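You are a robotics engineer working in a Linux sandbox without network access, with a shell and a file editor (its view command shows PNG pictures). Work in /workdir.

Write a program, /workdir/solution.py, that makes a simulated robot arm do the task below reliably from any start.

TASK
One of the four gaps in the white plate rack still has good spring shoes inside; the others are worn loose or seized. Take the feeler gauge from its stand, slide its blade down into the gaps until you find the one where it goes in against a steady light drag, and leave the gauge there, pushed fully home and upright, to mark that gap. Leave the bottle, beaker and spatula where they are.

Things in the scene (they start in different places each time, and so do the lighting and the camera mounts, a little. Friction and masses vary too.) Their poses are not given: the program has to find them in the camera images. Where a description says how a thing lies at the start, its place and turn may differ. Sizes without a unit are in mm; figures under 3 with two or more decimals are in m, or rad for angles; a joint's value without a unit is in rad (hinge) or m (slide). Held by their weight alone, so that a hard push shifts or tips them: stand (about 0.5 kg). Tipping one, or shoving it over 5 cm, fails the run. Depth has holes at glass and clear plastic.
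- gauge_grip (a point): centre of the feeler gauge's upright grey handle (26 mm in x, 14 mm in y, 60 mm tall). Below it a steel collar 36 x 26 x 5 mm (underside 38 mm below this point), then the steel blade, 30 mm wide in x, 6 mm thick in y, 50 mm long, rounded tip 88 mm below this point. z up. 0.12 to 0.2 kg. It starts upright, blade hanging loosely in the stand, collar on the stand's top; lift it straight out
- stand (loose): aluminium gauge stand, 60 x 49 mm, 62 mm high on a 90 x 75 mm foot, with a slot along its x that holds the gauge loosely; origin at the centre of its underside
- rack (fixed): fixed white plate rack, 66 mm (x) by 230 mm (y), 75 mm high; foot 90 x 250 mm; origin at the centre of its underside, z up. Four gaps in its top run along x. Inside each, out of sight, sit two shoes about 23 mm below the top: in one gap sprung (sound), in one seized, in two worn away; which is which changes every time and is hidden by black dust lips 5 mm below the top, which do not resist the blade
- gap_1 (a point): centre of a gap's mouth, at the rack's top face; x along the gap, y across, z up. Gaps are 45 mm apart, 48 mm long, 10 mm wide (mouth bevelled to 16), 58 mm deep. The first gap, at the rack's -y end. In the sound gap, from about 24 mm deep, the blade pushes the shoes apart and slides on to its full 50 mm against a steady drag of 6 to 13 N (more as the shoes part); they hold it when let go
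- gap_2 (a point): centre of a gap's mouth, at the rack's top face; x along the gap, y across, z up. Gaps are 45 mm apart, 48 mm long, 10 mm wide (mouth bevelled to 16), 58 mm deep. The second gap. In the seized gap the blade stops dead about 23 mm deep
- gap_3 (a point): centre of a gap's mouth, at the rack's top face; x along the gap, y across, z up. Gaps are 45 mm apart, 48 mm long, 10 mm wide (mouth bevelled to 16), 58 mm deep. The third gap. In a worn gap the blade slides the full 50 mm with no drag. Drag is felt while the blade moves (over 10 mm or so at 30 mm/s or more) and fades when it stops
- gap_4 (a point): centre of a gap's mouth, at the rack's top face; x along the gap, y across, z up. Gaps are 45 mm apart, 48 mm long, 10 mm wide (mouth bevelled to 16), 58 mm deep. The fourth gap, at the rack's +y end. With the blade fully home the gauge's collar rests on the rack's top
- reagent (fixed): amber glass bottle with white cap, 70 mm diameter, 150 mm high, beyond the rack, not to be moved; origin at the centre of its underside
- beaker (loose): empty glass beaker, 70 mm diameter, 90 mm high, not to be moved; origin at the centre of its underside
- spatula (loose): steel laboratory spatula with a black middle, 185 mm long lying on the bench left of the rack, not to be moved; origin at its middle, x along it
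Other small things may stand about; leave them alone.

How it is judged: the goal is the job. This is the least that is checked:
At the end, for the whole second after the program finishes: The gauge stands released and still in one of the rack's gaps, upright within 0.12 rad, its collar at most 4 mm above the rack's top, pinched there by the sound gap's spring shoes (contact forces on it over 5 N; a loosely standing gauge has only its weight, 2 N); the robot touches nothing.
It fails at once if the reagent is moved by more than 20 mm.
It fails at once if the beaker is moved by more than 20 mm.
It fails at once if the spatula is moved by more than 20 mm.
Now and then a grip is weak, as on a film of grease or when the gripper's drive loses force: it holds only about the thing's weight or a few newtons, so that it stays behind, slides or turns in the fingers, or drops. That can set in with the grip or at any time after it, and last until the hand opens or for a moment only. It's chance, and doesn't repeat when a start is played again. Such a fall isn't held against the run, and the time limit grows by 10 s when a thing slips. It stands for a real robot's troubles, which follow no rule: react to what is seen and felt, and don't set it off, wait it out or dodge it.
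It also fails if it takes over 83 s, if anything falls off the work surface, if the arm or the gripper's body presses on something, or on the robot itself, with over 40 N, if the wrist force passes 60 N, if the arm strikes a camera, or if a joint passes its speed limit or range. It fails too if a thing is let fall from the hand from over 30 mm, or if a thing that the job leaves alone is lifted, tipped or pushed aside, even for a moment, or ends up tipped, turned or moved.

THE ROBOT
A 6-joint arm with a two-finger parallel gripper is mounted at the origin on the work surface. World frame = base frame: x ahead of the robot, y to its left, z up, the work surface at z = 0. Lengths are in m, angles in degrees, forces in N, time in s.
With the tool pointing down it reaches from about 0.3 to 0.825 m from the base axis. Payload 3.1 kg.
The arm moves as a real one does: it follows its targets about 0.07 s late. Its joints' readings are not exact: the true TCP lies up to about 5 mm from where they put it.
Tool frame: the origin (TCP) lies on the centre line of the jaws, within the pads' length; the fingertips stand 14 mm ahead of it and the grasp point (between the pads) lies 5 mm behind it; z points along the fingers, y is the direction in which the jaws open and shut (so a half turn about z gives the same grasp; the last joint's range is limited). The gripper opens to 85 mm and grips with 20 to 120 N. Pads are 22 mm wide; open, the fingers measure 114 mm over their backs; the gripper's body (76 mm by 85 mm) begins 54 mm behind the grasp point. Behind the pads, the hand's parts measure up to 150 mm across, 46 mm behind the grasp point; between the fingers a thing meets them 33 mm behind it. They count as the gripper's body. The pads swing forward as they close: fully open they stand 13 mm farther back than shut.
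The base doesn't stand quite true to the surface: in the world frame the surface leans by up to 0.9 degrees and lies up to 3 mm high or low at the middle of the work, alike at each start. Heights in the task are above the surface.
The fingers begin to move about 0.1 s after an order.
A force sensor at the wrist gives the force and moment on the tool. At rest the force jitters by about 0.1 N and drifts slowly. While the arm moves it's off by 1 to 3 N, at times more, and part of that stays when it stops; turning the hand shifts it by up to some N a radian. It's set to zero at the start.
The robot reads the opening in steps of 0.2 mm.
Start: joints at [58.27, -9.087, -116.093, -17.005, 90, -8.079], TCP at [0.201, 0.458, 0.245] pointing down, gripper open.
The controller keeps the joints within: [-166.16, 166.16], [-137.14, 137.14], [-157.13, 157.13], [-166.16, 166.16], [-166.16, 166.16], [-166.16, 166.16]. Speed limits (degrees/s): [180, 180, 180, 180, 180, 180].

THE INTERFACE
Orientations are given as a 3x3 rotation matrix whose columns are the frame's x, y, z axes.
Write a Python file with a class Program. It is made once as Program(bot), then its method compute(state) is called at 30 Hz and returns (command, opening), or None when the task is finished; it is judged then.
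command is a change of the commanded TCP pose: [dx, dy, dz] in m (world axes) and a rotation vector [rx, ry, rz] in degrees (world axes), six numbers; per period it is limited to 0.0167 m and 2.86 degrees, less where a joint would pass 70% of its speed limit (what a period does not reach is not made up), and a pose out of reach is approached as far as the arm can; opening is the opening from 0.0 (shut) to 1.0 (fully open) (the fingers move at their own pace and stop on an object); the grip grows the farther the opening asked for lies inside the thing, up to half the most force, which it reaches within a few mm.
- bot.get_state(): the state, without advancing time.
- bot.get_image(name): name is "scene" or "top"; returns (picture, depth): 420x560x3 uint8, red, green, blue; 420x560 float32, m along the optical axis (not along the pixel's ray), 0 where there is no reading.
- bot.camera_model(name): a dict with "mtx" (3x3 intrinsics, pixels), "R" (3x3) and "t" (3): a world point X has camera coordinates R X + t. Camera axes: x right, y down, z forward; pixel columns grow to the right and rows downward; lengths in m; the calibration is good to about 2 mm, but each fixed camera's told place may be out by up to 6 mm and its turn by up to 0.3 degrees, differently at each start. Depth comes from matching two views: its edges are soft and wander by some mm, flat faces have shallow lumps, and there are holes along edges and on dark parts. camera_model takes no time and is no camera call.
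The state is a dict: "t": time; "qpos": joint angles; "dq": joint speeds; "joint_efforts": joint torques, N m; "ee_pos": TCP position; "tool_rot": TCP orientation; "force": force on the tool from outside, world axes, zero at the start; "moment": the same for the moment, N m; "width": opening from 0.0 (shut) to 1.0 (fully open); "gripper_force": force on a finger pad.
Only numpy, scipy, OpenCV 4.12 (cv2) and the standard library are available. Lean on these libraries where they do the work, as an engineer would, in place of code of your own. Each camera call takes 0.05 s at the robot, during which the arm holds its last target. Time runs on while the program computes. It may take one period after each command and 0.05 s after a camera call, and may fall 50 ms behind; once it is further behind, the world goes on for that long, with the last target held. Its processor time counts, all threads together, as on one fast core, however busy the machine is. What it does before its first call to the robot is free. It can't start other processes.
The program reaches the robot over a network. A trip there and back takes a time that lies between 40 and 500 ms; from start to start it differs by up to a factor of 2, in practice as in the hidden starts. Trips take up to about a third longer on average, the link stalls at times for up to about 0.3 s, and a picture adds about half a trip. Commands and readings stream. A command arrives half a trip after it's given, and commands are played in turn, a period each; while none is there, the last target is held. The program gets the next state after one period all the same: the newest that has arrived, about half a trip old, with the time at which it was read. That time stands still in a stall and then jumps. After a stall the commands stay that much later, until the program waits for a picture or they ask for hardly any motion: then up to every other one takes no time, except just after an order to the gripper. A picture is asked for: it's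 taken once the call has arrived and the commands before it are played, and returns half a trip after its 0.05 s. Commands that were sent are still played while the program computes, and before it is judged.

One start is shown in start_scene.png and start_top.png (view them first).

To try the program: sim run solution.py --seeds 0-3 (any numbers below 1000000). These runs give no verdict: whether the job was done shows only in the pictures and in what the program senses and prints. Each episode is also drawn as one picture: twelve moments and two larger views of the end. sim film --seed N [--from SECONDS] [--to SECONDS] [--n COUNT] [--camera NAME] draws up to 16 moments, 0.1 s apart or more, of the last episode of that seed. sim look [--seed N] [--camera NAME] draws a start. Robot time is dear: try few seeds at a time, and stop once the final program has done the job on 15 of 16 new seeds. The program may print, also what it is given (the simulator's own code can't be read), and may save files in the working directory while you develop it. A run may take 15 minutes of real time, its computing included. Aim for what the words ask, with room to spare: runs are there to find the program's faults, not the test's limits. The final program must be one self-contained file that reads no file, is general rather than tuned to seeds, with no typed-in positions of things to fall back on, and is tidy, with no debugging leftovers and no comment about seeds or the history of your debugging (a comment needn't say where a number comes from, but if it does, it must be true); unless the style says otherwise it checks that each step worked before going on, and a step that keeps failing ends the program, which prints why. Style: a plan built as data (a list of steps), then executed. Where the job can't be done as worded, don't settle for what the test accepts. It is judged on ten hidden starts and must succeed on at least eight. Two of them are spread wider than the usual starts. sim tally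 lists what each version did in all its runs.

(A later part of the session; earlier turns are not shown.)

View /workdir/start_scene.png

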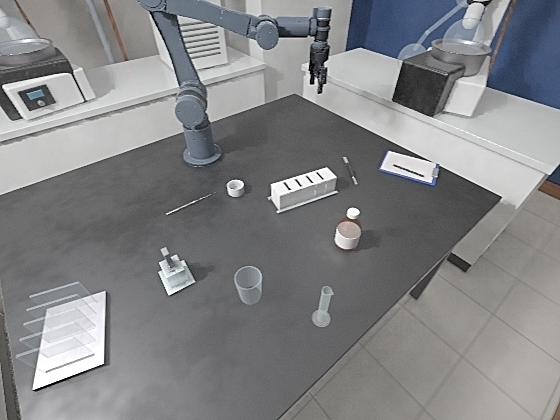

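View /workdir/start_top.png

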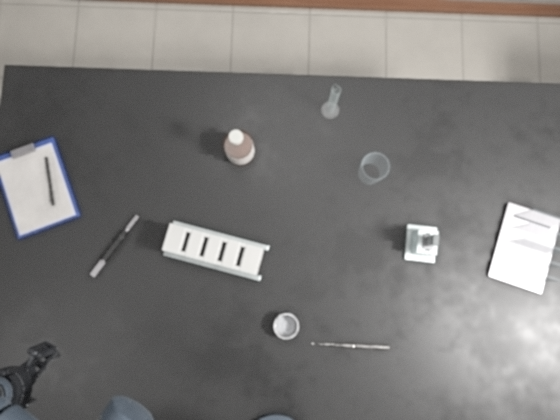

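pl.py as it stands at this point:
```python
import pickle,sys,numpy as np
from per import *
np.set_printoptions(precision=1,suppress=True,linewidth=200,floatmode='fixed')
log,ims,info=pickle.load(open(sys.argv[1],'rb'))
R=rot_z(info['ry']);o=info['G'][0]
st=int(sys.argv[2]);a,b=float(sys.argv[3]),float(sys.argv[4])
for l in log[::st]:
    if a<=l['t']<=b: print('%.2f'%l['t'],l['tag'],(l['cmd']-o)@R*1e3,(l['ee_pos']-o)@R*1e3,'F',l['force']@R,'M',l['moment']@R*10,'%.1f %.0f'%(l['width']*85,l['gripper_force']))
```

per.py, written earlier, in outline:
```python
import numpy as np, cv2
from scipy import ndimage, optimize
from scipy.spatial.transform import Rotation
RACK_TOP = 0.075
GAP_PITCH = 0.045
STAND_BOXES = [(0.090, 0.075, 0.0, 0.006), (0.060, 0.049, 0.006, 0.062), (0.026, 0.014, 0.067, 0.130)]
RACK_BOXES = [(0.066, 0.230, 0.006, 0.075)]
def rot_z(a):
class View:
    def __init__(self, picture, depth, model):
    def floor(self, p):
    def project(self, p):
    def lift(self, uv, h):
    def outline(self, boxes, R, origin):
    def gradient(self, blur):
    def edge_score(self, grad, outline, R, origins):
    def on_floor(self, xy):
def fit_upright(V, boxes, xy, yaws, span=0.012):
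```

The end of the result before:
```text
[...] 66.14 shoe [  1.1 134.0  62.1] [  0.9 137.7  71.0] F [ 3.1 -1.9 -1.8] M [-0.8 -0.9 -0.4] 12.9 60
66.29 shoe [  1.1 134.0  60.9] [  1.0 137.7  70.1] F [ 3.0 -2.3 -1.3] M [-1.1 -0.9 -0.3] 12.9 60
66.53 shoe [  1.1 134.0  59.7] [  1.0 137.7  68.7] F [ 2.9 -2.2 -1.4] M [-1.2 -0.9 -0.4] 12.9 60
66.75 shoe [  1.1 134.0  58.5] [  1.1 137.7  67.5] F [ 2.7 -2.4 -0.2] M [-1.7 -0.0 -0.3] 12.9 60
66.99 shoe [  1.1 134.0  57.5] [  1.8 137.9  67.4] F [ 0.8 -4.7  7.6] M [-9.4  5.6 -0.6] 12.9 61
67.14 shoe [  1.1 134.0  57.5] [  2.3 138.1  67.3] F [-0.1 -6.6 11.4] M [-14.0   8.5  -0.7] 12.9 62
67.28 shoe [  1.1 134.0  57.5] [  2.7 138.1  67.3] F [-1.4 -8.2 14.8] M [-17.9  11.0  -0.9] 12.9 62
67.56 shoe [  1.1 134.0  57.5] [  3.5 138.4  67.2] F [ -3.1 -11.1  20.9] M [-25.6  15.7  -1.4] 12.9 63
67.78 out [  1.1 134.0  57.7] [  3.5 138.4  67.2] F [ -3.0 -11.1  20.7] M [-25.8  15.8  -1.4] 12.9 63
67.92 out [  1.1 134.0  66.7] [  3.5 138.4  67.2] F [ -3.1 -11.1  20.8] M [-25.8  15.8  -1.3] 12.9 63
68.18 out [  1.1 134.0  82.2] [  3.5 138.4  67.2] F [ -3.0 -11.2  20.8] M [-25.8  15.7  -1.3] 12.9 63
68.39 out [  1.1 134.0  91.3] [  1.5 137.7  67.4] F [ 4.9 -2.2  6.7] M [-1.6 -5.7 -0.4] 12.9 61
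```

```bash
cd /workdir; python3 pl.py data/exp_60880.pkl 1 57.8 59.9; echo; python3 pl.py data/exp_165274.pkl 5 7 70 | awk '$2!="carry" && $2!="over" && ($2!="in" || NR%4==0) && ($2!="top" || NR%3==0)' | cut -c1-120
```

```bash
cd /workdir; cat > v3.py <<'E'
import pickle,sys
from per import *
rows=[]
for f in sys.argv[1:]:
    log,ims,info=pickle.load(open(f,'rb'))
    r=[]
    for tag,s,I in ims[2:]:
      for n in ('scene','top'):
        V=View(*I[n]);u,v=V.project(s['ee_pos']-[0,0,.04]).astype(int)
        r.append(cv2.resize(I[n][0][v-45:v+45,u-45:u+45,::-1],None,fx=5,fy=5,interpolation=cv2.INTER_CUBIC))
    rows.append(np.hstack(r))
cv2.imwrite('pics/z.png',np.vstack(rows))
E
python3 v3.py data/exp_*.pkl
```

View /workdir/pics/z.png

```text
57.81 drag [ 1.0 89.1 43.5] [ 1.3 92.0 62.5] F [ 2.9 -7.6  0.9] M [-16.0  -1.1  -0.3] 12.9 60
57.84 drag [ 1.0 89.1 42.3] [ 1.4 92.0 62.2] F [ 3.2 -7.8  1.2] M [-16.1  -1.0  -0.3] 12.9 60
57.88 drag [ 1.0 89.1 41.1] [ 1.2 92.0 61.5] F [ 4.0 -7.1 -0.3] M [-14.1  -3.2  -0.3] 12.9 60
57.91 drag [ 1.0 89.1 41.1] [ 1.2 92.0 61.2] F [ 2.7 -7.7  1.1] M [-16.6  -0.2  -0.3] 12.9 60
57.94 drag [ 1.0 89.1 41.1] [ 1.3 92.0 60.4] F [ 3.0 -7.5  1.1] M [-16.5  -0.5  -0.2] 12.9 60
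57.98 drag [ 1.0 89.1 41.1] [ 1.3 92.0 59.2] F [ 3.1 -6.9  0.5] M [-15.6  -1.6  -0.2] 12.9 60
58.01 drag [ 1.0 89.1 41.1] [ 1.2 92.0 58.1] F [ 3.2 -6.8  1.1] M [-15.7  -1.1  -0.3] 12.9 60
58.04 drag [ 1.0 89.1 41.1] [ 1.2 91.9 56.8] F [ 3.6 -7.4  1.4] M [-15.5  -1.0  -0.3] 12.9 60
58.06 drag [ 1.0 89.1 41.1] [ 1.2 92.0 56.2] F [ 3.3 -7.9  1.1] M [-15.7  -1.0  -0.2] 12.9 60
58.09 drag [ 1.0 89.1 41.1] [ 1.1 92.0 55.1] F [ 3.1 -7.6  1.1] M [-15.7  -1.0  -0.3] 12.9 60
58.12 drag [ 1.0 89.1 41.1] [ 1.1 92.0 53.9] F [ 3.1 -7.2  0.9] M [-15.9  -0.9  -0.2] 12.9 60
58.16 drag [ 1.0 89.1 41.1] [ 1.1 91.9 52.7] F [ 2.6 -7.9  1.2] M [-16.1  -0.9  -0.2] 12.9 60
58.19 drag [ 1.0 89.1 41.1] [ 1.1 91.9 51.5] F [ 2.6 -7.9  1.3] M [-16.1  -0.8  -0.2] 12.9 60
58.25 drag [ 1.0 89.1 41.1] [ 1.1 91.9 49.4] F [ 2.6 -7.5  1.0] M [-16.4  -0.8  -0.2] 12.9 60
58.28 drag [ 1.0 89.1 41.1] [ 1.1 91.9 48.2] F [ 2.1 -7.9  1.2] M [-16.5  -0.9  -0.2] 12.9 60
58.32 drag [ 1.0 89.1 41.1] [ 1.1 91.9 47.1] F [ 3.3 -7.8  1.1] M [-16.1  -1.5  -0.2] 12.9 60
58.35 drag [ 1.0 89.1 41.1] [ 0.9 91.8 46.1] F [ 4.0 -7.0  0.6] M [-14.7  -2.6  -0.3] 12.9 60
58.38 drag [ 1.0 89.1 41.1] [ 0.9 91.8 45.8] F [ 3.2 -7.4  0.5] M [-15.7  -1.5  -0.2] 12.9 60
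58.42 drag [ 1.0 89.1 41.1] [ 0.9 91.8 45.8] F [ 2.8 -7.8  0.7] M [-16.3  -0.1  -0.2] 12.9 60
58.45 drag [ 1.0 89.1 41.1] [ 0.9 91.8 45.7] F [ 2.8 -7.9  0.5] M [-16.5  -0.5  -0.3] 12.9 60
58.48 drag [ 1.0 89.1 41.1] [ 0.9 91.8 45.7] F [ 3.0 -7.9  0.3] M [-16.3  -0.3  -0.2] 12.9 60
58.48 drag [ 1.0 89.1 41.1] [ 0.9 91.8 45.7] F [ 3.0 -7.9  0.3] M [-16.3  -0.3  -0.2] 12.9 60
58.52 drag [ 1.0 89.1 41.1] [ 0.9 91.8 45.7] F [ 2.8 -7.9  0.3] M [-16.5  -0.4  -0.2] 12.9 60
58.55 drag [ 1.0 89.1 41.1] [ 0.9 91.8 45.7] F [ 2.8 -7.9  0.4] M [-16.4  -0.4  -0.2] 12.9 60
58.58 drag [ 1.0 89.1 41.1] [ 0.9 91.8 45.7] F [ 2.8 -7.8  0.4] M [-16.4  -0.4  -0.3] 12.9 60
58.62 drag [ 1.0 89.1 41.1] [ 0.9 91.8 45.7] F [ 2.8 -7.9  0.3] M [-16.4  -0.2  -0.2] 12.9 60
58.62 drag [ 1.0 89.1 41.1] [ 0.9 91.8 45.7] F [ 2.8 -7.9  0.3] M [-16.5  -0.2  -0.2] 12.9 60
58.65 out [ 1.0 89.1 41.3] [ 0.9 91.8 45.7] F [ 2.8 -7.9  0.4] M [-16.5  -0.4  -0.2] 12.9 60
58.68 out [ 1.0 89.1 41.7] [ 0.9 91.8 45.7] F [ 2.8 -7.9  0.3] M [-16.4  -0.2  -0.2] 12.9 60
58.72 out [ 1.0 89.1 42.4] [ 1.0 91.8 45.8] F [ 2.8 -7.8  0.2] M [-16.4  -0.3  -0.2] 12.9 60
58.75 out [ 1.0 89.1 43.3] [ 0.9 91.8 45.7] F [ 2.8 -7.8  0.3] M [-16.4  -0.3  -0.2] 12.9 60
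58.81 out [ 1.0 89.1 44.5] [ 0.9 91.8 45.7] F [ 2.8 -7.8  0.2] M [-16.4  -0.3  -0.2] 12.9 60
58.84 out [ 1.0 89.1 45.9] [ 0.9 91.8 45.7] F [ 2.8 -7.8  0.2] M [-16.5  -0.3  -0.2] 12.9 60
58.88 out [ 1.0 89.1 47.6] [ 0.9 91.8 45.7] F [ 2.9 -7.9  0.3] M [-16.4  -0.3  -0.2] 12.9 60
58.95 out [ 1.0 89.1 49.5] [ 0.9 91.8 45.7] F [ 2.8 -7.8  0.3] M [-16.5  -0.3  -0.3] 12.9 60
58.98 out [ 1.0 89.1 51.5] [ 1.0 91.8 45.7] F [ 2.9 -7.8  0.3] M [-16.4  -0.4  -0.2] 12.9 60
59.02 out [ 1.0 89.1 53.7] [ 0.9 91.8 45.7] F [ 2.9 -7.8  0.4] M [-16.5  -0.3  -0.2] 12.9 60
59.05 out [ 1.0 89.1 56.1] [ 0.9 91.8 45.7] F [ 2.8 -7.7  0.3] M [-16.4  -0.3  -0.2] 12.9 60
59.08 out [ 1.0 89.1 58.5] [ 0.9 91.8 45.7] F [ 2.8 -7.9  0.4] M [-16.5  -0.3  -0.2] 12.9 60
59.12 out [ 1.0 89.1 61.1] [ 0.9 91.8 45.7] F [ 2.9 -7.8  0.4] M [-16.4  -0.3  -0.2] 12.9 60
59.15 out [ 1.0 89.1 63.7] [ 0.9 91.8 45.7] F [ 2.8 -7.8  0.4] M [-16.4  -0.3  -0.2] 12.9 60
59.18 out [ 1.0 89.1 66.3] [ 0.9 91.8 45.7] F [ 2.9 -7.8  0.2] M [-16.4  -0.3  -0.2] 12.9 60
59.22 out [ 1.0 89.1 68.9] [ 0.9 91.8 45.7] F [ 2.8 -7.9  0.3] M [-16.4  -0.3  -0.2] 12.9 60
59.25 out [ 1.0 89.1 71.5] [ 0.8 91.8 45.7] F [ 3.7 -7.0 -0.1] M [-14.6  -2.7  -0.3] 12.9 60
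59.28 out [ 1.0 89.1 74.1] [ 0.4 91.6 45.8] F [ 5.6 -5.2 -2.0] M [-10.0  -7.4  -0.2] 12.9 60
59.32 out [ 1.0 89.1 76.5] [-0.4 91.6 46.0] F [ 5.7 -4.5 -2.4] M [-8.4 -7.4 -0.2] 12.9 60
59.33 out [ 1.0 89.1 78.9] [-0.9 91.5 46.1] F [ 5.5 -4.3 -2.5] M [-6.8 -7.7 -0.2] 12.9 60
59.33 out [ 1.0 89.1 81.1] [-0.9 91.5 46.1] F [ 5.5 -4.3 -2.5] M [-6.8 -7.7 -0.2] 12.9 60
59.33 out [ 1.0 89.1 83.1] [-0.9 91.5 46.1] F [ 5.5 -4.3 -2.5] M [-6.8 -7.7 -0.2] 12.9 60
59.34 out [ 1.0 89.1 85.0] [-1.2 91.5 46.2] F [ 5.0 -4.2 -2.6] M [-6.1 -7.5 -0.2] 12.9 60
59.38 out [ 1.0 89.1 86.7] [-2.0 91.5 47.2] F [ 4.8 -3.3 -4.0] M [-4.7 -5.8 -0.3] 12.9 60
59.41 out [ 1.0 89.1 88.1] [-2.4 91.5 48.7] F [ 3.7 -3.1 -4.6] M [-4.3 -3.0 -0.3] 12.9 60
59.44 out [ 1.0 89.1 89.3] [-2.5 91.5 50.9] F [ 3.1 -3.9 -5.1] M [-5.2 -0.7 -0.3] 12.9 60
59.52 out [ 1.0 89.1 90.2] [-1.7 91.7 57.5] F [ 2.3 -6.1 -4.5] M [-9.1  0.7 -0.3] 12.9 59
59.55 out [ 1.0 89.1 90.9] [-1.3 91.8 60.8] F [ 2.1 -6.3 -4.1] M [-11.4   0.6  -0.3] 12.9 59
59.58 out [ 1.0 89.1 91.3] [-0.7 91.9 64.1] F [ 1.9 -7.3 -2.0] M [-15.3   1.3  -0.4] 12.9 60
59.62 out [ 1.0 89.1 91.5] [-0.0 91.9 67.1] F [ 3.4 -9.6 -1.5] M [-17.9  -1.2  -0.4] 12.9 60
59.71 over [ 1.0 89.8 91.5] [ 0.5 93.0 75.6] F [ 3.0 -3.0 -1.8] M [-5.8 -0.4 -0.5] 12.9 60
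59.74 over [ 1.0 91.7 91.5] [ 0.8 92.9 78.3] F [ 4.1 -3.8 -1.6] M [-5.9 -1.1 -0.3] 12.9 60
59.76 over [ 1.0 94.8 91.5] [ 0.8 93.1 79.7] F [ 2.9 -4.1 -1.0] M [-9.3 -0.2 -0.5] 12.9 60
59.79 over [ 1.0 98.8 91.5] [ 1.0 93.1 81.7] F [ 2.0 -4.8 -1.2] M [-7.6 -1.0 -0.5] 12.9 60
59.83 over [  1.0 103.6  91.5] [ 0.8 93.0 83.2] F [ 2.9 -3.8 -2.1] M [-5.2 -1.5 -0.5] 12.9 60
59.86 over [  1.0 108.9  91.5] [ 0.4 93.1 85.0] F [ 2.0 -3.2 -2.8] M [-5.9 -0.3 -0.4] 12.9 60
59.89 over [  1.0 114.3  91.5] [ 0.6 93.2 87.2] F [ 3.7 -1.9 -2.3] M [-0.6 -0.9 -0.4] 12.9 60

7.02 close [-224.0 -205.5   26.3] [-221.8 -202.5   31.5] F [-1.8  0.6  0.2] M [ 0.0  0.3 -0.0] 32.3 0
7.19 close [-224.0 -205.5   26.3] [-221.8 -202.5   31.5] F [-2.0  0.7  0.2] M [ 0.0  0.3 -0.1] 23.6 0
7.36 close [-224.0 -205.5   26.3] [-221.9 -202.6   31.5] F [-3.9 -1.8  1.6] M [-3.4  2.0 -0.1] 14.7 1
7.51 close [-224.0 -205.5   26.3] [-221.7 -202.6   31.6] F [-2.2 -0.1  1.0] M [-1.3  0.6 -0.0] 13.3 60
7.66 close [-224.0 -205.5   26.3] [-221.7 -202.6   31.6] F [-2.2  0.4  1.3] M [-0.9  0.5 -0.2] 13.3 60
7.87 close [-224.0 -205.5   26.3] [-221.7 -202.6   31.6] F [-2.0  0.6  1.4] M [-0.4  0.4 -0.2] 13.3 60
7.98 close [-224.0 -205.5   26.3] [-221.7 -202.6   31.6] F [-2.0  0.4  1.4] M [-0.5  0.5 -0.2] 13.3 60
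8.18 close [-224.0 -205.5   26.3] [-221.7 -202.6   31.6] F [-1.9  0.5  1.5] M [-0.5  0.4 -0.1] 13.3 60
8.35 lift [-224.0 -205.5   30.9] [-221.8 -202.6   31.6] F [-1.9  0.4  1.4] M [-0.5  0.5 -0.1] 13.3 60
8.52 lift [-224.0 -205.5   48.3] [-221.7 -202.6   31.6] F [-2.0  0.5  1.5] M [-0.4  0.5 -0.1] 13.3 60
8.67 lift [-224.0 -205.5   73.6] [-222.6 -202.1   31.7] F [-2.3 -0.8 -1.9] M [-3.6  0.6 -0.2] 13.3 59
8.84 lift [-224.0 -205.5   99.7] [-224.5 -199.9   44.0] F [-1.5 -0.4 -1.7] M [ 0.2 -0.0 -0.0] 13.3 59
9.02 lift [-224.0 -205.5  119.2] [-224.1 -200.4   69.9] F [-2.5 -0.1 -2.8] M [-0.0  0.3 -0.1] 13.3 59
9.20 lift [-224.0 -205.5  126.3] [-223.7 -200.7   99.1] F [-1.1  0.4 -0.6] M [-0.1  0.3 -0.1] 13.3 59
9.36 lift [-224.0 -205.5  126.3] [-223.4 -200.9  118.3] F [-2.2 -0.1 -1.1] M [-0.0  0.2 -0.1] 13.3 59
9.53 lift [-224.0 -205.5  126.3] [-222.6 -201.7  128.7] F [-1.9  0.6 -1.2] M [-0.1  0.2 -0.1] 13.3 59
9.67 lift [-224.0 -205.5  126.3] [-222.5 -201.9  129.6] F [-1.6  0.5 -1.7] M [ 0.0  0.3 -0.0] 13.3 59
9.87 lift [-224.0 -205.5  126.3] [-222.0 -202.3  130.8] F [-1.9  0.4 -1.6] M [-0.0  0.4 -0.1] 13.3 59
14.34 top [-1.1 20.6 97.9] [  1.1  20.1 105.9] F [-1.9  0.3 -1.7] M [ 0.1  0.4 -0.0] 13.3 59
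14.88 top [-1.1 20.6 97.2] [  1.0  23.5 102.8] F [-1.3  0.2 -1.5] M [-0.1  0.3 -0.1] 13.3 59
15.37 top [-1.1 20.6 95.2] [  1.2  23.6 102.6] F [-1.4 -0.1 -1.6] M [-0.0  0.4  0.0] 13.3 59
15.87 top [-1.1 20.6 93.2] [  1.1  23.6 100.0] F [-1.7  0.1 -1.6] M [-0.0  0.3 -0.0] 13.3 59
16.34 top [-1.1 20.6 91.2] [ 1.1 23.7 98.1] F [-1.6  0.2 -1.5] M [-0.0  0.3 -0.1] 13.3 59
16.88 top [-1.1 20.6 89.2] [ 1.1 23.7 96.0] F [-1.5  0.2 -1.5] M [-0.1  0.4 -0.1] 13.3 59
17.36 top [-1.1 20.6 87.2] [ 1.1 23.7 94.1] F [-1.4  0.0 -1.7] M [-0.0  0.4 -0.0] 13.3 59
17.88 top [-1.1 20.6 85.2] [ 1.1 23.7 91.9] F [-1.1  0.3 -1.3] M [ 0.0  0.3 -0.0] 13.3 59
18.38 top [-1.1 20.6 83.8] [ 1.6 23.6 91.1] F [-2.3  0.4  3.2] M [ 0.5  2.5 -0.1] 13.3 60
18.88 top [-1.1 20.6 83.8] [ 2.0 23.5 91.0] F [-3.2  0.5  6.9] M [ 1.0  4.6 -0.1] 13.3 61
19.21 up [-1.1 20.6 88.5] [ 2.0 23.5 91.0] F [-3.1  0.5  6.8] M [ 1.0  4.5 -0.1] 13.3 61
19.72 in [-1.1 -1.9 91.0] [ 0.2 23.9 91.0] F [-0.4  0.3  4.9] M [-0.3 -3.4 -0.0] 13.3 60
20.37 in [-1.1 -1.9 90.0] [ 1.3  3.0 96.5] F [-1.7  0.1 -1.5] M [ 0.0  0.5 -0.0] 13.3 59
21.03 in [-1.1 -1.9 84.6] [ 1.9 -0.7 94.3] F [-1.3  0.3 -1.7] M [ 0.1  0.3 -0.1] 13.3 59
21.70 in [-1.1 -1.9 79.3] [ 1.2  1.1 87.8] F [-1.4  0.1 -1.2] M [-0.1  0.3 -0.1] 13.3 59
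22.37 in [-1.1 -1.9 74.0] [ 1.1  1.1 82.2] F [-1.6  0.3 -1.4] M [-0.1  0.2 -0.1] 13.3 59
23.02 in [-1.1 -1.9 71.0] [ 1.1  1.1 77.1] F [-1.3  0.5 -1.4] M [-0.1  0.4 -0.0] 13.3 59
23.69 y+ [-1.1 -1.9 71.0] [ 1.1  1.1 76.2] F [-1.2  0.3 -1.5] M [-0.1  0.2 -0.0] 13.3 59
23.86 y+ [-1.1 -1.9 71.0] [ 1.1  1.1 76.2] F [-1.4  0.3 -1.4] M [-0.1  0.3 -0.1] 13.3 59
24.02 y+ [-1.1 -1.9 71.0] [ 1.1  1.1 76.2] F [-1.1  0.3 -1.5] M [-0.1  0.3  0.0] 13.3 59
24.22 y+ [-1.1 -1.7 71.0] [ 1.1  1.1 76.2] F [-1.3  0.4 -1.4] M [-0.1  0.3 -0.1] 13.3 59
24.32 y+ [-1.1 -1.0 71.0] [ 1.1  1.1 76.2] F [-1.2  0.3 -1.3] M [ 0.0  0.3 -0.0] 13.3 59
24.54 y+ [-1.1 -0.3 71.0] [ 1.1  1.1 76.2] F [-1.3  0.2 -1.5] M [-0.1  0.2  0.0] 13.3 59
24.64 y+ [-1.1  0.3 71.0] [ 1.1  1.2 76.2] F [-1.3  0.1 -1.7] M [-0.2  0.3 -0.0] 13.3 59
24.87 y+ [-1.1  1.0 71.0] [ 1.0  2.7 75.8] F [-1.4  0.2 -1.5] M [ 0.1  0.2 -0.0] 13.3 59
25.04 y+ [-1.1  1.7 71.0] [ 0.9  3.4 75.6] F [-1.3  0.1 -1.5] M [-0.0  0.3 -0.1] 13.3 59
25.19 y+ [-1.1  2.3 71.0] [ 1.0  3.7 75.6] F [-1.1 -0.2 -1.5] M [-0.3  0.3 -0.0] 13.3 59
25.38 y+ [-1.1  3.0 71.0] [ 0.8  4.0 75.3] F [-1.4 -0.5 -1.9] M [-2.5  0.1  0.1] 13.3 59
25.50 y+ [-1.1  3.7 71.0] [ 0.7  4.1 75.3] F [-1.5 -2.0 -1.7] M [-5.8  0.4  0.2] 13.3 59
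25.72 y+ [-1.1  3.9 71.0] [ 0.8  4.3 75.3] F [-1.4 -4.4 -1.3] M [-12.3   0.8   0.3] 13.3 59
25.87 y+ [-1.1  3.9 71.0] [ 0.8  4.4 75.3] F [-1.5 -5.8 -0.8] M [-16.3   0.8   0.4] 13.3 59
26.04 y+ [-1.1  3.9 71.0] [ 0.8  4.5 75.3] F [-1.4 -6.7 -0.6] M [-18.2   0.6   0.3] 13.3 59
26.18 y+ [-1.1  3.9 71.0] [ 0.8  4.5 75.3] F [-1.4 -6.6 -0.7] M [-17.8   0.7   0.3] 13.3 59
26.37 y+ [-1.1  3.9 71.0] [ 0.8  4.5 75.3] F [-1.4 -6.6 -0.7] M [-18.0   0.7   0.3] 13.3 59
26.55 y- [-1.1  1.5 71.0] [ 0.8  4.5 75.3] F [-1.5 -6.7 -0.6] M [-18.0   0.7   0.3] 13.3 59
26.71 y- [-1.1 -1.9 71.0] [ 0.8  4.5 75.3] F [-1.6 -6.7 -0.6] M [-18.0   0.7   0.3] 13.3 59
26.80 y- [-1.1 -1.9 71.0] [ 0.7  4.5 75.3] F [-1.6 -6.7 -0.6] M [-18.0   0.7   0.3] 13.3 59
27.00 y- [-1.1 -1.9 71.0] [ 0.7  4.1 75.1] F [-1.2 -3.8 -1.0] M [-10.3   0.1   0.1] 13.3 59
27.19 y- [-1.1 -1.9 71.0] [ 0.7  3.7 75.1] F [-1.3 -2.0 -1.3] M [-5.8  0.2 -0.0] 13.3 59
27.36 y- [-1.1 -2.2 71.0] [ 0.6  3.4 75.0] F [-1.4  0.0 -1.7] M [-0.3  0.3 -0.0] 13.3 59
27.54 y- [-1.1 -2.9 71.0] [ 0.4  2.6 74.9] F [-1.2  0.0 -1.7] M [-0.1  0.3 -0.0] 13.3 59
27.68 y- [-1.1 -3.5 71.0] [ 0.4  2.0 75.0] F [-1.4  0.0 -1.5] M [-0.0  0.4 -0.1] 13.3 59
27.88 y- [-1.1 -4.2 71.0] [ 1.1  0.5 76.3] F [-1.3  0.2 -1.6] M [-0.1  0.4 -0.0] 13.3 59
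28.05 y- [-1.1 -4.9 71.0] [ 1.3 -0.3 76.7] F [-1.2  0.6 -1.7] M [0.6 0.4 0.1] 13.3 59
28.21 y- [-1.1 -5.5 71.0] [ 1.5 -0.5 77.0] F [-1.1  0.5 -1.6] M [0.7 0.3 0.0] 13.3 59
28.34 y- [-1.1 -6.2 71.0] [ 1.5 -0.7 76.9] F [-1.0  0.9 -1.9] M [2.2 0.3 0.1] 13.3 59
28.54 y- [-1.1 -6.9 71.0] [ 1.5 -0.5 77.1] F [-1.4  0.7 -1.7] M [2.1 0.6 0.1] 13.3 60
28.71 y- [-1.1 -7.5 71.0] [ 1.6 -0.4 77.2] F [-1.6  1.0 -1.9] M [ 2.3  0.6 -0.1] 13.3 60
28.84 y- [-1.1 -8.2 71.0] [ 1.8 -0.4 77.4] F [-1.5  1.2 -1.8] M [ 2.8  0.7 -0.1] 13.3 59
28.98 y- [-1.1 -8.5 71.0] [ 1.8 -0.8 77.3] F [-1.4  5.4 -0.9] M [13.1  0.5 -0.0] 13.3 60
29.21 y- [-1.1 -8.5 71.0] [ 1.9 -1.2 76.9] F [-1.4  8.5 -0.4] M [21.2  0.9  0.0] 13.3 60
29.37 y- [-1.1 -8.5 71.0] [ 1.9 -1.2 76.8] F [-1.6  9.0 -0.2] M [22.3  1.2 -0.0] 13.3 60
29.54 y- [-1.1 -8.5 71.0] [ 1.9 -1.2 76.8] F [-1.5  8.8 -0.1] M [22.3  1.1 -0.1] 13.3 60
29.70 y- [-1.1 -8.5 71.0] [ 1.9 -1.2 76.9] F [-1.6  8.9 -0.2] M [22.3  1.2 -0.0] 13.3 60
29.85 y- [-1.1 -5.8 71.0] [ 1.9 -1.2 76.8] F [-1.5  8.8 -0.1] M [22.2  1.1 -0.0] 13.3 60
29.99 y- [-1.1 -1.9 71.0] [ 1.9 -1.2 76.8] F [-1.6  8.8 -0.2] M [22.1  1.1  0.0] 13.3 60
30.19 shoe [-1.1 -1.9 71.0] [ 1.9 -1.2 76.8] F [-1.7  8.8 -0.1] M [22.2  1.1  0.0] 13.3 60
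30.34 shoe [-1.1 -1.9 71.0] [ 1.9 -0.7 76.8] F [-1.6  3.8 -1.3] M [9.1 1.2 0.2] 13.3 60
30.54 shoe [-1.1 -1.9 71.0] [ 1.9 -0.5 76.8] F [-1.3  3.1 -1.5] M [7.2 0.6 0.4] 13.3 60
30.70 shoe [-1.1 -1.9 70.6] [ 2.0 -0.3 76.8] F [-1.2  2.3 -1.8] M [4.8 0.2 0.3] 13.3 60
30.86 shoe [-1.1 -1.9 69.6] [ 1.8 -0.2 76.6] F [-1.4  1.2 -1.2] M [ 2.4 -0.0  0.2] 13.3 60
31.01 shoe [-1.1 -1.9 68.6] [ 1.0 -0.1 75.6] F [-1.3  0.0 -1.7] M [ 0.0  0.2 -0.0] 13.3 60
31.21 shoe [-1.1 -1.9 67.6] [ 0.4 -0.1 74.6] F [-1.4  0.7 -1.8] M [0.8 0.6 0.0] 13.3 59
31.38 shoe [-1.1 -1.9 66.6] [ 0.8 -0.1 75.0] F [-1.6  0.3 -1.4] M [ 1.0  0.4 -0.0] 13.3 59
31.51 shoe [-1.1 -1.9 65.6] [ 1.0  0.1 75.0] F [-1.6  0.2 -1.4] M [ 0.0  0.3 -0.1] 13.3 60
31.72 shoe [-1.1 -1.9 64.6] [ 1.0 -0.2 73.1] F [-1.8  0.3 -1.5] M [0.4 0.3 0.0] 13.3 60
31.88 shoe [-1.1 -1.9 63.6] [ 0.9 -0.2 71.5] F [-1.6  0.5 -1.3] M [ 0.2  0.3 -0.1] 13.3 60
32.02 shoe [-1.1 -1.9 62.6] [ 1.0  0.1 70.4] F [-1.5  0.6 -1.3] M [ 1.0  0.3 -0.0] 13.3 59
32.21 shoe [-1.1 -1.9 61.6] [ 1.1  0.8 69.1] F [-1.8  0.5 -1.3] M [ 0.8  0.4 -0.0] 13.3 59
32.38 shoe [-1.1 -1.9 60.6] [ 1.1  1.2 68.1] F [-1.3  1.1 -1.1] M [1.7 0.4 0.0] 13.3 60
32.52 shoe [-1.1 -1.9 59.6] [ 1.2  1.4 67.2] F [-1.5  1.2 -0.8] M [2.8 0.3 0.1] 13.3 60
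32.71 shoe [-1.1 -1.9 58.6] [ 1.4  1.5 66.6] F [-2.8  1.3  1.6] M [2.9 3.2 0.1] 13.3 60
32.87 shoe [-1.1 -1.9 57.6] [ 1.6  1.5 66.2] F [-3.1  1.4  4.1] M [2.8 4.9 0.1] 13.3 60
33.04 shoe [-1.1 -1.9 57.0] [ 1.7  1.3 65.1] F [-1.7  0.7  3.8] M [0.7 0.1 0.2] 13.3 60
33.19 shoe [-1.1 -1.9 57.0] [ 1.3  1.5 63.4] F [-0.2  0.2  1.6] M [ 0.1 -3.3  0.2] 13.3 60
33.37 shoe [-1.1 -1.9 57.0] [ 0.9  1.5 61.8] F [-0.7  0.1  1.1] M [-0.1 -2.0  0.3] 13.3 60
33.52 shoe [-1.1 -1.9 57.0] [ 0.9  1.5 61.8] F [-0.8  0.3  0.8] M [ 0.0 -1.5  0.3] 13.3 60
33.70 shoe [-1.1 -1.9 57.0] [ 1.0  1.4 61.8] F [-0.9  0.3  0.8] M [-0.0 -1.3  0.3] 13.3 60
33.87 drag [-1.1 -1.9 57.0] [ 1.0  1.4 61.8] F [-0.9  0.2  0.7] M [ 0.0 -1.3  0.3] 13.3 60
34.03 drag [-1.1 -1.9 57.0] [ 0.9  1.4 61.8] F [-0.9  0.2  0.6] M [ 0.1 -1.1  0.3] 13.3 60
34.19 drag [-1.1 -1.9 57.0] [ 0.9  1.4 61.8] F [-0.9  0.2  0.7] M [ 0.1 -1.1  0.3] 13.3 60
34.38 drag [-1.1 -1.9 57.0] [ 1.0  1.4 61.8] F [-1.1  0.1  0.8] M [ 0.1 -1.0  0.4] 13.3 60
34.55 drag [-1.1 -1.9 51.2] [ 1.0  1.4 61.8] F [-1.1  0.2  0.7] M [ 0.0 -0.9  0.3] 13.3 60
34.71 drag [-1.1 -1.9 45.4] [ 1.1  1.4 61.8] F [-3.0  0.1  0.1] M [0.4 3.2 0.3] 13.3 60
34.88 drag [-1.1 -1.9 40.7] [ 1.7  1.2 57.8] F [-1.2 -0.4  1.2] M [0.7 0.4 0.3] 13.3 60
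35.02 drag [-1.1 -1.9 40.7] [ 1.4  1.3 52.2] F [-1.4 -0.3  1.4] M [ 0.3 -1.5  0.2] 13.3 60
35.22 drag [-1.1 -1.9 40.7] [ 1.0  1.4 45.9] F [-0.6 -0.0  0.5] M [-0.1 -2.8  0.2] 13.3 60
35.36 drag [-1.1 -1.9 40.7] [ 1.0  1.3 45.7] F [-1.0  0.3  0.5] M [ 0.2 -0.7  0.2] 13.3 60
35.53 drag [-1.1 -1.9 40.7] [ 1.0  1.3 45.7] F [-1.1  0.1  0.4] M [ 0.2 -0.7  0.3] 13.3 60
35.71 out [-1.1 -1.9 41.3] [ 1.0  1.0 45.7] F [-0.8  0.4  0.4] M [ 1.0 -1.5  0.3] 13.3 60
35.87 out [-1.1 -1.9 47.2] [ 1.0  1.0 45.7] F [-0.8  0.9  0.4] M [ 1.4 -1.6  0.4] 13.3 60
36.04 out [-1.1 -1.9 58.1] [ 1.0  1.0 45.7] F [-0.9  1.0  0.3] M [ 1.6 -1.6  0.4] 13.3 60
36.21 out [-1.1 -1.9 71.1] [-1.0  1.4 45.4] F [ 1.5 -0.0 -3.5] M [-0.5 -6.9  0.4] 13.3 59
36.38 out [-1.1 -1.9 82.7] [-2.2  0.6 56.1] F [-1.6 -0.0 -4.2] M [4.1 1.9 0.4] 13.3 59
36.55 out [-1.1 -1.9 89.8] [ 0.9  0.7 75.5] F [-1.0  0.9 -1.4] M [ 0.0  0.1 -0.1] 13.3 59
37.72 in [-1.4 43.1 90.8] [ 0.8 45.9 96.5] F [-1.1  0.6 -1.7] M [ 0.2  0.3 -0.0] 13.3 60
38.38 in [-1.4 43.1 85.4] [ 1.0 44.9 96.1] F [-1.2  0.2 -1.4] M [ 0.2  0.3 -0.0] 13.3 60
38.92 in [-1.4 43.1 80.1] [ 0.8 45.1 89.4] F [-1.6  0.3 -1.6] M [ 0.1  0.3 -0.0] 13.3 60
39.71 in [-1.4 43.1 74.8] [ 0.8 46.2 84.2] F [-1.6  0.3 -1.4] M [-0.0  0.3 -0.0] 13.3 60
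40.37 in [-1.4 43.1 71.0] [ 0.8 46.2 79.0] F [-1.7  0.1 -1.5] M [-0.1  0.3 -0.0] 13.3 60
41.05 shoe [-1.4 43.1 71.0] [ 0.8 46.2 76.2] F [-1.3  0.3 -1.4] M [-0.0  0.3 -0.1] 13.3 60
41.21 shoe [-1.4 43.1 71.0] [ 0.8 46.2 76.2] F [-1.3  0.0 -1.4] M [-0.0  0.4 -0.1] 13.3 60
41.38 shoe [-1.4 43.1 71.0] [ 0.8 46.2 76.2] F [-1.3  0.2 -1.1] M [-0.1  0.3 -0.1] 13.3 60
41.46 shoe [-1.4 43.1 71.0] [ 0.8 46.1 76.2] F [-1.4  0.1 -1.1] M [-0.1  0.3 -0.0] 13.3 60
41.71 shoe [-1.4 43.1 70.2] [ 0.8 46.2 76.2] F [-1.3  0.3 -1.4] M [-0.0  0.3 -0.1] 13.3 60
41.88 shoe [-1.4 43.1 69.2] [ 0.8 46.2 76.2] F [-1.3  0.1 -1.3] M [-0.1  0.3 -0.0] 13.3 60
42.02 shoe [-1.4 43.1 68.2] [ 1.2 46.1 76.2] F [-1.3  0.4 -1.2] M [ 0.0  0.3 -0.0] 13.3 60
42.22 shoe [-1.4 43.1 67.2] [ 0.8 46.2 74.4] F [-1.6  0.2 -1.2] M [-0.1  0.2 -0.1] 13.3 60
42.38 shoe [-1.4 43.1 66.2] [ 0.9 46.2 73.4] F [-1.4  0.3 -1.2] M [-0.1  0.3 -0.0] 13.3 60
42.52 shoe [-1.4 43.1 65.2] [ 0.9 46.2 72.6] F [-1.2  0.1 -1.5] M [-0.0  0.3 -0.0] 13.3 60
42.72 shoe [-1.4 43.1 64.2] [ 0.9 46.2 71.4] F [-1.4  0.2 -1.2] M [-0.1  0.3 -0.1] 13.3 60
42.86 shoe [-1.4 43.1 63.2] [ 0.9 46.1 70.7] F [-1.8  0.0 -1.6] M [ 0.0  0.3 -0.0] 13.3 60
43.03 shoe [-1.4 43.1 62.2] [ 0.9 46.2 69.7] F [-1.5 -0.0 -1.3] M [-0.1  0.3 -0.1] 13.3 60
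43.22 shoe [-1.4 43.1 61.2] [ 0.9 46.2 68.6] F [-1.6  0.4 -1.3] M [-0.0  0.3 -0.0] 13.3 60
43.38 shoe [-1.4 43.1 60.2] [ 0.8 46.2 67.5] F [-1.7  0.2 -1.2] M [-0.0  0.3 -0.1] 13.3 60
43.53 shoe [-1.4 43.1 59.2] [ 0.9 46.2 66.7] F [-1.8  0.5 -1.4] M [-0.1  0.3 -0.1] 13.3 60
43.72 shoe [-1.4 43.1 58.2] [ 0.9 46.2 65.6] F [-1.3  0.0 -1.3] M [-0.0  0.3 -0.0] 13.3 60
43.88 shoe [-1.4 43.1 57.2] [ 0.9 46.2 64.8] F [-1.4 -0.2 -1.3] M [-0.1  0.3 -0.0] 13.3 60
44.02 shoe [-1.4 43.1 57.0] [ 0.9 46.2 63.8] F [-1.3  0.1 -1.1] M [-0.1  0.3 -0.1] 13.3 60
44.21 shoe [-1.4 43.1 57.0] [ 0.9 46.2 62.7] F [-1.5  0.2 -1.3] M [-0.1  0.2 -0.0] 13.3 60
44.38 shoe [-1.4 43.1 57.0] [ 0.8 46.2 62.2] F [-1.4  0.3 -1.5] M [-0.0  0.3 -0.0] 13.3 60
44.53 shoe [-1.4 43.1 57.0] [ 0.9 46.2 62.2] F [-1.3  0.2 -1.5] M [-0.1  0.3 -0.0] 13.3 60
44.70 shoe [-1.4 43.1 57.0] [ 0.8 46.2 62.2] F [-1.4  0.1 -1.7] M [-0.1  0.4 -0.1] 13.3 60
44.87 drag [-1.4 43.1 57.0] [ 0.8 46.2 62.2] F [-1.4  0.0 -1.7] M [-0.1  0.3 -0.1] 13.3 60
44.99 drag [-1.4 43.1 57.0] [ 0.8 46.2 62.2] F [-1.6  0.0 -1.6] M [-0.1  0.3  0.0] 13.3 60
45.14 drag [-1.4 43.1 57.0] [ 0.8 46.1 62.2] F [-1.3  0.3 -1.4] M [-0.0  0.3 -0.0] 13.3 60
45.38 drag [-1.4 43.1 54.7] [ 0.8 46.1 62.2] F [-1.4  0.1 -1.4] M [-0.0  0.3 -0.1] 13.3 60
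45.54 drag [-1.4 43.1 48.9] [ 0.8 46.1 62.2] F [-1.3  0.1 -1.5] M [-0.1  0.3 -0.0] 13.3 60
45.71 drag [-1.4 43.1 43.0] [ 1.3 45.9 60.7] F [-1.2 -0.2 -1.3] M [-0.1  0.1 -0.1] 13.3 60
45.88 drag [-1.4 43.1 40.7] [ 0.8 46.0 53.9] F [-2.0 -0.2 -1.4] M [-0.1  0.3 -0.0] 13.3 60
46.04 drag [-1.4 43.1 40.7] [ 0.8 46.0 48.1] F [-1.2 -0.1 -1.4] M [ 0.1  0.3 -0.1] 13.3 60
46.14 drag [-1.4 43.1 40.7] [ 0.4 46.1 45.3] F [-1.5  0.4 -2.3] M [ 0.0  0.5 -0.1] 13.3 60
46.38 drag [-1.4 43.1 40.7] [ 0.8 46.0 45.8] F [-1.5  0.1 -1.2] M [-0.2  0.2 -0.0] 13.3 60
46.55 drag [-1.4 43.1 40.7] [ 0.7 46.1 45.6] F [-1.6  0.1 -1.3] M [ 0.1  0.4 -0.1] 13.3 60
46.71 out [-1.4 43.1 42.9] [ 0.7 46.0 45.6] F [-1.5 -0.0 -1.8] M [-0.0  0.3 -0.0] 13.3 60
46.86 out [-1.4 43.1 51.1] [ 0.8 46.0 45.6] F [-1.4  0.1 -1.6] M [-0.1  0.3 -0.0] 13.3 60
47.02 out [-1.4 43.1 63.2] [ 0.7 46.0 45.7] F [-1.5  0.2 -1.4] M [-0.1  0.3 -0.1] 13.3 60
47.20 out [-1.4 43.1 76.1] [-2.0 46.6 46.2] F [-2.5  0.4 -2.5] M [ 0.1  0.9 -0.1] 13.3 60
47.38 out [-1.4 43.1 86.2] [-0.2 46.2 62.8] F [-1.6 -0.5 -1.0] M [-0.1  0.2 -0.1] 13.3 60
47.52 out [-1.4 43.1 90.9] [ 0.4 46.1 74.9] F [-0.4  0.1 -1.1] M [-0.1  0.3 -0.1] 13.3 60
48.38 in [-2.1 87.7 91.0] [ 1.0 97.5 97.5] F [-2.0  1.9 -2.1] M [ 0.2  0.5 -0.1] 13.3 60
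49.02 in [-2.1 87.7 87.6] [ 0.2 89.2 96.3] F [-1.2 -0.5 -1.3] M [-0.4  0.2 -0.1] 13.3 60
49.71 in [-2.1 87.7 82.2] [ 0.2 89.7 90.9] F [-1.4 -0.5 -1.4] M [-0.1  0.3 -0.1] 13.3 60
50.38 in [-2.1 87.7 76.9] [ 0.1 90.7 85.2] F [-1.6  0.1 -1.0] M [-0.0  0.3  0.0] 13.3 60
51.04 in [-2.1 87.7 71.6] [ 0.1 90.8 79.8] F [-1.5  0.2 -1.1] M [-0.1  0.3 -0.1] 13.3 60
51.72 in [-2.1 87.7 71.0] [ 0.1 90.8 76.2] F [-1.5  0.2 -1.5] M [-0.2  0.3  0.0] 13.3 60
52.04 shoe [-2.1 87.7 71.0] [ 0.1 90.8 76.2] F [-1.5  0.1 -1.5] M [-0.0  0.3 -0.0] 13.3 60
52.22 shoe [-2.1 87.7 71.0] [ 0.1 90.8 76.2] F [-1.5  0.1 -1.5] M [-0.0  0.3 -0.0] 13.3 60
52.38 shoe [-2.1 87.7 71.0] [ 0.1 90.8 76.2] F [-1.4  0.1 -1.5] M [-0.0  0.3 -0.1] 13.3 60
52.54 shoe [-2.1 87.7 70.8] [ 0.1 90.8 76.2] F [-1.5 -0.0 -1.3] M [-0.0  0.4  0.0] 13.3 60
52.62 shoe [-2.1 87.7 69.8] [ 0.1 90.8 76.2] F [-1.5  0.0 -1.4] M [-0.1  0.3 -0.0] 13.3 60
52.88 shoe [-2.1 87.7 68.8] [ 0.1 90.8 76.2] F [-1.6  0.2 -1.4] M [-0.1  0.4 -0.1] 13.3 60
53.03 shoe [-2.1 87.7 67.8] [ 0.2 90.8 76.2] F [-1.6  0.4 -1.6] M [-0.1  0.2 -0.1] 13.3 60
53.21 shoe [-2.1 87.7 66.8] [ 0.2 90.8 75.1] F [-1.4  0.3 -1.6] M [ 0.0  0.4 -0.0] 13.3 60
53.38 shoe [-2.1 87.7 65.8] [ 0.2 90.8 73.9] F [-1.5  0.2 -1.3] M [-0.1  0.3  0.0] 13.3 60
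53.50 shoe [-2.1 87.7 64.8] [ 0.1 90.8 73.2] F [-1.6  0.4 -1.5] M [-0.1  0.3 -0.0] 13.3 60
53.71 shoe [-2.1 87.7 63.8] [ 0.1 90.7 71.9] F [-1.3  0.4 -1.3] M [-0.0  0.3 -0.0] 13.3 60
53.86 shoe [-2.1 87.7 62.8] [ 0.1 90.7 71.0] F [-1.4 -0.0 -1.4] M [-0.0  0.3 -0.1] 13.3 60
54.05 shoe [-2.1 87.7 61.8] [ 0.1 90.7 69.9] F [-1.7  0.2 -1.4] M [-0.1  0.3 -0.0] 13.3 60
54.21 shoe [-2.1 87.7 60.8] [ 0.1 90.7 68.9] F [-1.5  0.4 -1.3] M [-0.0  0.3 -0.1] 13.3 60
54.37 shoe [-2.1 87.7 59.8] [ 0.1 90.7 68.0] F [-1.5  0.1 -1.5] M [-0.1  0.3  0.0] 13.3 60
54.48 shoe [-2.1 87.7 58.8] [ 0.1 90.7 67.4] F [-1.4  0.2 -0.5] M [-0.0  0.7 -0.0] 13.3 60
54.71 shoe [-2.1 87.7 57.8] [ 0.8 90.7 67.2] F [-2.5  0.3  3.4] M [ 0.8  2.8 -0.0] 13.3 60
54.88 shoe [-2.1 87.7 57.0] [ 1.3 90.8 67.1] F [-2.8  0.5  7.1] M [ 1.0  4.0 -0.1] 13.3 61
55.04 shoe [-2.1 87.7 57.0] [ 1.7 91.0 67.0] F [-3.5  0.8  9.6] M [ 1.2  5.8 -0.0] 13.3 61
55.21 shoe [-2.1 87.7 57.0] [ 2.2 91.1 66.9] F [-4.3  1.0 12.0] M [1.5 7.7 0.0] 13.3 62
55.38 shoe [-2.1 87.7 57.0] [ 2.5 91.1 66.9] F [-4.5  1.0 13.3] M [ 1.5  8.6 -0.0] 13.3 62
55.53 shoe [-2.1 87.7 57.0] [ 2.5 91.1 66.9] F [-3.5  0.7 12.3] M [ 1.2  5.9 -0.0] 13.3 62
55.69 out [-2.1 87.7 57.9] [ 2.6 91.1 66.9] F [-3.5  0.7 12.4] M [ 1.2  5.8 -0.0] 13.3 62
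55.86 out [-2.1 87.7 66.3] [ 2.6 91.1 66.9] F [-3.5  0.8 12.4] M [ 1.1  5.8 -0.0] 13.3 62
56.02 out [-2.1 87.7 79.3] [ 2.5 91.1 66.9] F [-3.5  0.7 12.5] M [ 1.1  5.8 -0.0] 13.3 62
56.21 out [-2.1 87.7 89.2] [-0.4 91.3 67.0] F [-0.1 -0.7  4.4] M [-0.8 -2.9 -0.0] 13.3 60
57.03 in [ -1.1 132.7  91.0] [  1.0 136.8  98.8] F [-1.5 -0.2 -1.0] M [ 0.2  0.2 -0.1] 13.3 60
57.67 in [ -1.1 132.7  88.1] [  1.1 134.3  96.5] F [-1.2  0.5 -1.3] M [ 0.5  0.3 -0.1] 13.3 60
58.38 in [ -1.1 132.7  82.8] [  1.7 134.7  91.6] F [-1.4  0.4 -1.5] M [ 0.0  0.4 -0.0] 13.3 60
59.01 in [ -1.1 132.7  77.4] [  1.1 135.6  85.8] F [-1.5  0.1 -1.8] M [-0.1  0.3 -0.0] 13.3 60
59.70 in [ -1.1 132.7  72.1] [  1.0 135.8  80.6] F [-1.3  0.4 -1.4] M [-0.0  0.3 -0.0] 13.3 60
60.38 in [ -1.1 132.7  71.0] [  1.0 135.8  76.2] F [-1.5  0.0 -1.5] M [-0.0  0.2 -0.1] 13.3 60
60.72 shoe [ -1.1 132.7  71.0] [  1.0 135.8  76.2] F [-1.6 -0.0 -1.5] M [-0.2  0.3 -0.1] 13.3 60
60.88 shoe [ -1.1 132.7  71.0] [  1.0 135.8  76.2] F [-1.8  0.1 -1.6] M [ 0.0  0.3 -0.0] 13.3 60
61.02 shoe [ -1.1 132.7  71.0] [  1.0 135.8  76.2] F [-1.6  0.1 -1.5] M [-0.1  0.3 -0.1] 13.3 60
61.19 shoe [ -1.1 132.7  71.0] [  1.1 135.8  76.2] F [-1.8  0.2 -1.5] M [-0.0  0.3 -0.0] 13.3 60
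61.29 shoe [ -1.1 132.7  70.2] [  1.0 135.8  76.2] F [-1.8  0.1 -1.4] M [-0.1  0.3 -0.0] 13.3 60
61.55 shoe [ -1.1 132.7  69.2] [  1.0 135.8  76.2] F [-1.7  0.0 -1.6] M [-0.1  0.3 -0.1] 13.3 60
61.69 shoe [ -1.1 132.7  68.2] [  1.2 135.8  76.3] F [-2.0 -0.2 -1.8] M [-0.1  0.6 -0.1] 13.3 60
61.88 shoe [ -1.1 132.7  67.2] [  1.0 135.8  74.8] F [-1.3  0.2 -1.1] M [-0.1  0.3 -0.0] 13.3 60
61.98 shoe [ -1.1 132.7  66.2] [  1.1 135.8  74.2] F [-1.4  0.2 -1.3] M [ 0.0  0.2 -0.1] 13.3 60
62.20 shoe [ -1.1 132.7  65.2] [  1.0 135.6  72.8] F [-1.4 -0.3 -1.3] M [-0.1  0.2 -0.1] 13.3 60
62.37 shoe [ -1.1 132.7  64.2] [  1.0 135.7  71.8] F [-1.2  0.2 -1.7] M [ 0.0  0.3 -0.0] 13.3 60
62.55 shoe [ -1.1 132.7  63.2] [  1.1 135.7  70.7] F [-1.4 -0.0 -1.4] M [-0.1  0.3 -0.0] 13.3 60
62.67 shoe [ -1.1 132.7  62.2] [  1.0 135.7  70.0] F [-1.3 -0.0 -1.5] M [-0.1  0.3 -0.1] 13.3 60
62.88 shoe [ -1.1 132.7  61.2] [  1.0 135.7  68.7] F [-1.5 -0.1 -1.6] M [-0.0  0.3 -0.1] 13.3 60
63.04 shoe [ -1.1 132.7  60.2] [  1.0 135.7  67.8] F [-1.4  0.0 -1.7] M [-0.0  0.2 -0.1] 13.3 60
63.21 shoe [ -1.1 132.7  59.2] [  1.0 135.7  66.8] F [-1.1  0.0 -1.5] M [-0.1  0.3  0.0] 13.3 60
63.37 shoe [ -1.1 132.7  58.2] [  1.0 135.7  65.8] F [-1.5 -0.1 -1.4] M [-0.1  0.3 -0.1] 13.3 60
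63.54 shoe [ -1.1 132.7  57.2] [  1.1 135.7  64.8] F [-1.5  0.0 -1.5] M [-0.1  0.3 -0.1] 13.3 60
63.71 shoe [ -1.1 132.7  57.0] [  1.1 135.7  63.8] F [-1.3  0.2 -1.2] M [-0.1  0.3 -0.0] 13.3 60
63.88 shoe [ -1.1 132.7  57.0] [  1.0 135.6  62.8] F [-1.2  0.3 -1.5] M [-0.1  0.3  0.0] 13.3 60
64.05 shoe [ -1.1 132.7  57.0] [  1.0 135.7  62.2] F [-1.5  0.3 -1.4] M [-0.1  0.2 -0.1] 13.3 60
64.19 shoe [ -1.1 132.7  57.0] [  1.0 135.7  62.2] F [-1.3  0.3 -1.4] M [-0.1  0.3 -0.0] 13.3 60
64.38 shoe [ -1.1 132.7  57.0] [  1.1 135.7  62.3] F [-1.5  0.1 -1.2] M [-0.1  0.3 -0.0] 13.3 60
64.53 drag [ -1.1 132.7  57.0] [  1.0 135.7  62.2] F [-1.4 -0.0 -1.2] M [-0.1  0.3 -0.1] 13.3 60
64.70 drag [ -1.1 132.7  57.0] [  1.0 135.7  62.2] F [-1.5  0.0 -1.3] M [-0.1  0.3 -0.1] 13.3 60
64.87 drag [ -1.1 132.7  57.0] [  1.0 135.7  62.2] F [-1.4  0.1 -1.2] M [-0.1  0.3 -0.0] 13.3 60
65.05 drag [ -1.1 132.7  54.7] [  1.0 135.7  62.2] F [-1.5  0.0 -1.2] M [-0.1  0.3 -0.0] 13.3 60
65.17 drag [ -1.1 132.7  48.9] [  1.0 135.7  62.2] F [-1.4  0.1 -1.3] M [-0.1  0.2 -0.1] 13.3 60
65.35 drag [ -1.1 132.7  43.0] [  1.5 135.7  61.8] F [-1.0  0.1 -0.8] M [-0.0 -0.0 -0.1] 13.3 60
65.53 drag [ -1.1 132.7  40.7] [  1.0 135.7  55.5] F [-1.5  0.5 -1.8] M [-0.2  0.3 -0.1] 13.3 60
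65.72 drag [ -1.1 132.7  40.7] [  1.0 135.7  48.7] F [-0.9  0.1 -1.4] M [-0.1  0.3 -0.0] 13.3 60
65.88 drag [ -1.1 132.7  40.7] [  0.9 135.7  45.6] F [-1.6  0.0 -1.5] M [-0.1  0.3 -0.0] 13.3 60
66.04 drag [ -1.1 132.7  40.7] [  1.0 135.7  45.7] F [-1.6 -0.2 -1.5] M [-0.1  0.2 -0.1] 13.3 60
66.21 drag [ -1.1 132.7  40.7] [  1.0 135.7  45.7] F [-1.4  0.1 -1.3] M [-0.0  0.2 -0.1] 13.3 60
66.38 out [ -1.1 132.7  42.9] [  0.9 135.7  45.6] F [-1.4  0.0 -1.3] M [-0.1  0.3 -0.1] 13.3 60
66.52 out [ -1.1 132.7  51.1] [  0.9 135.7  45.7] F [-1.4 -0.1 -1.4] M [-0.0  0.3 -0.1] 13.3 60
66.70 out [ -1.1 132.7  63.2] [  0.8 135.7  45.6] F [-1.4  0.1 -1.2] M [-0.1  0.0 -0.0] 13.3 60
66.88 out [ -1.1 132.7  76.1] [ -1.4 135.8  50.7] F [-1.4 -0.2 -1.9] M [ 0.0  0.1 -0.1] 13.3 60
67.03 out [ -1.1 132.7  86.2] [  0.1 135.7  64.4] F [-2.0  0.0 -1.2] M [-0.1  0.3 -0.1] 13.3 60
67.14 out [ -1.1 132.7  90.9] [  0.7 135.8  74.4] F [-1.1  0.9 -0.9] M [ 0.2  0.2 -0.0] 13.3 60
```

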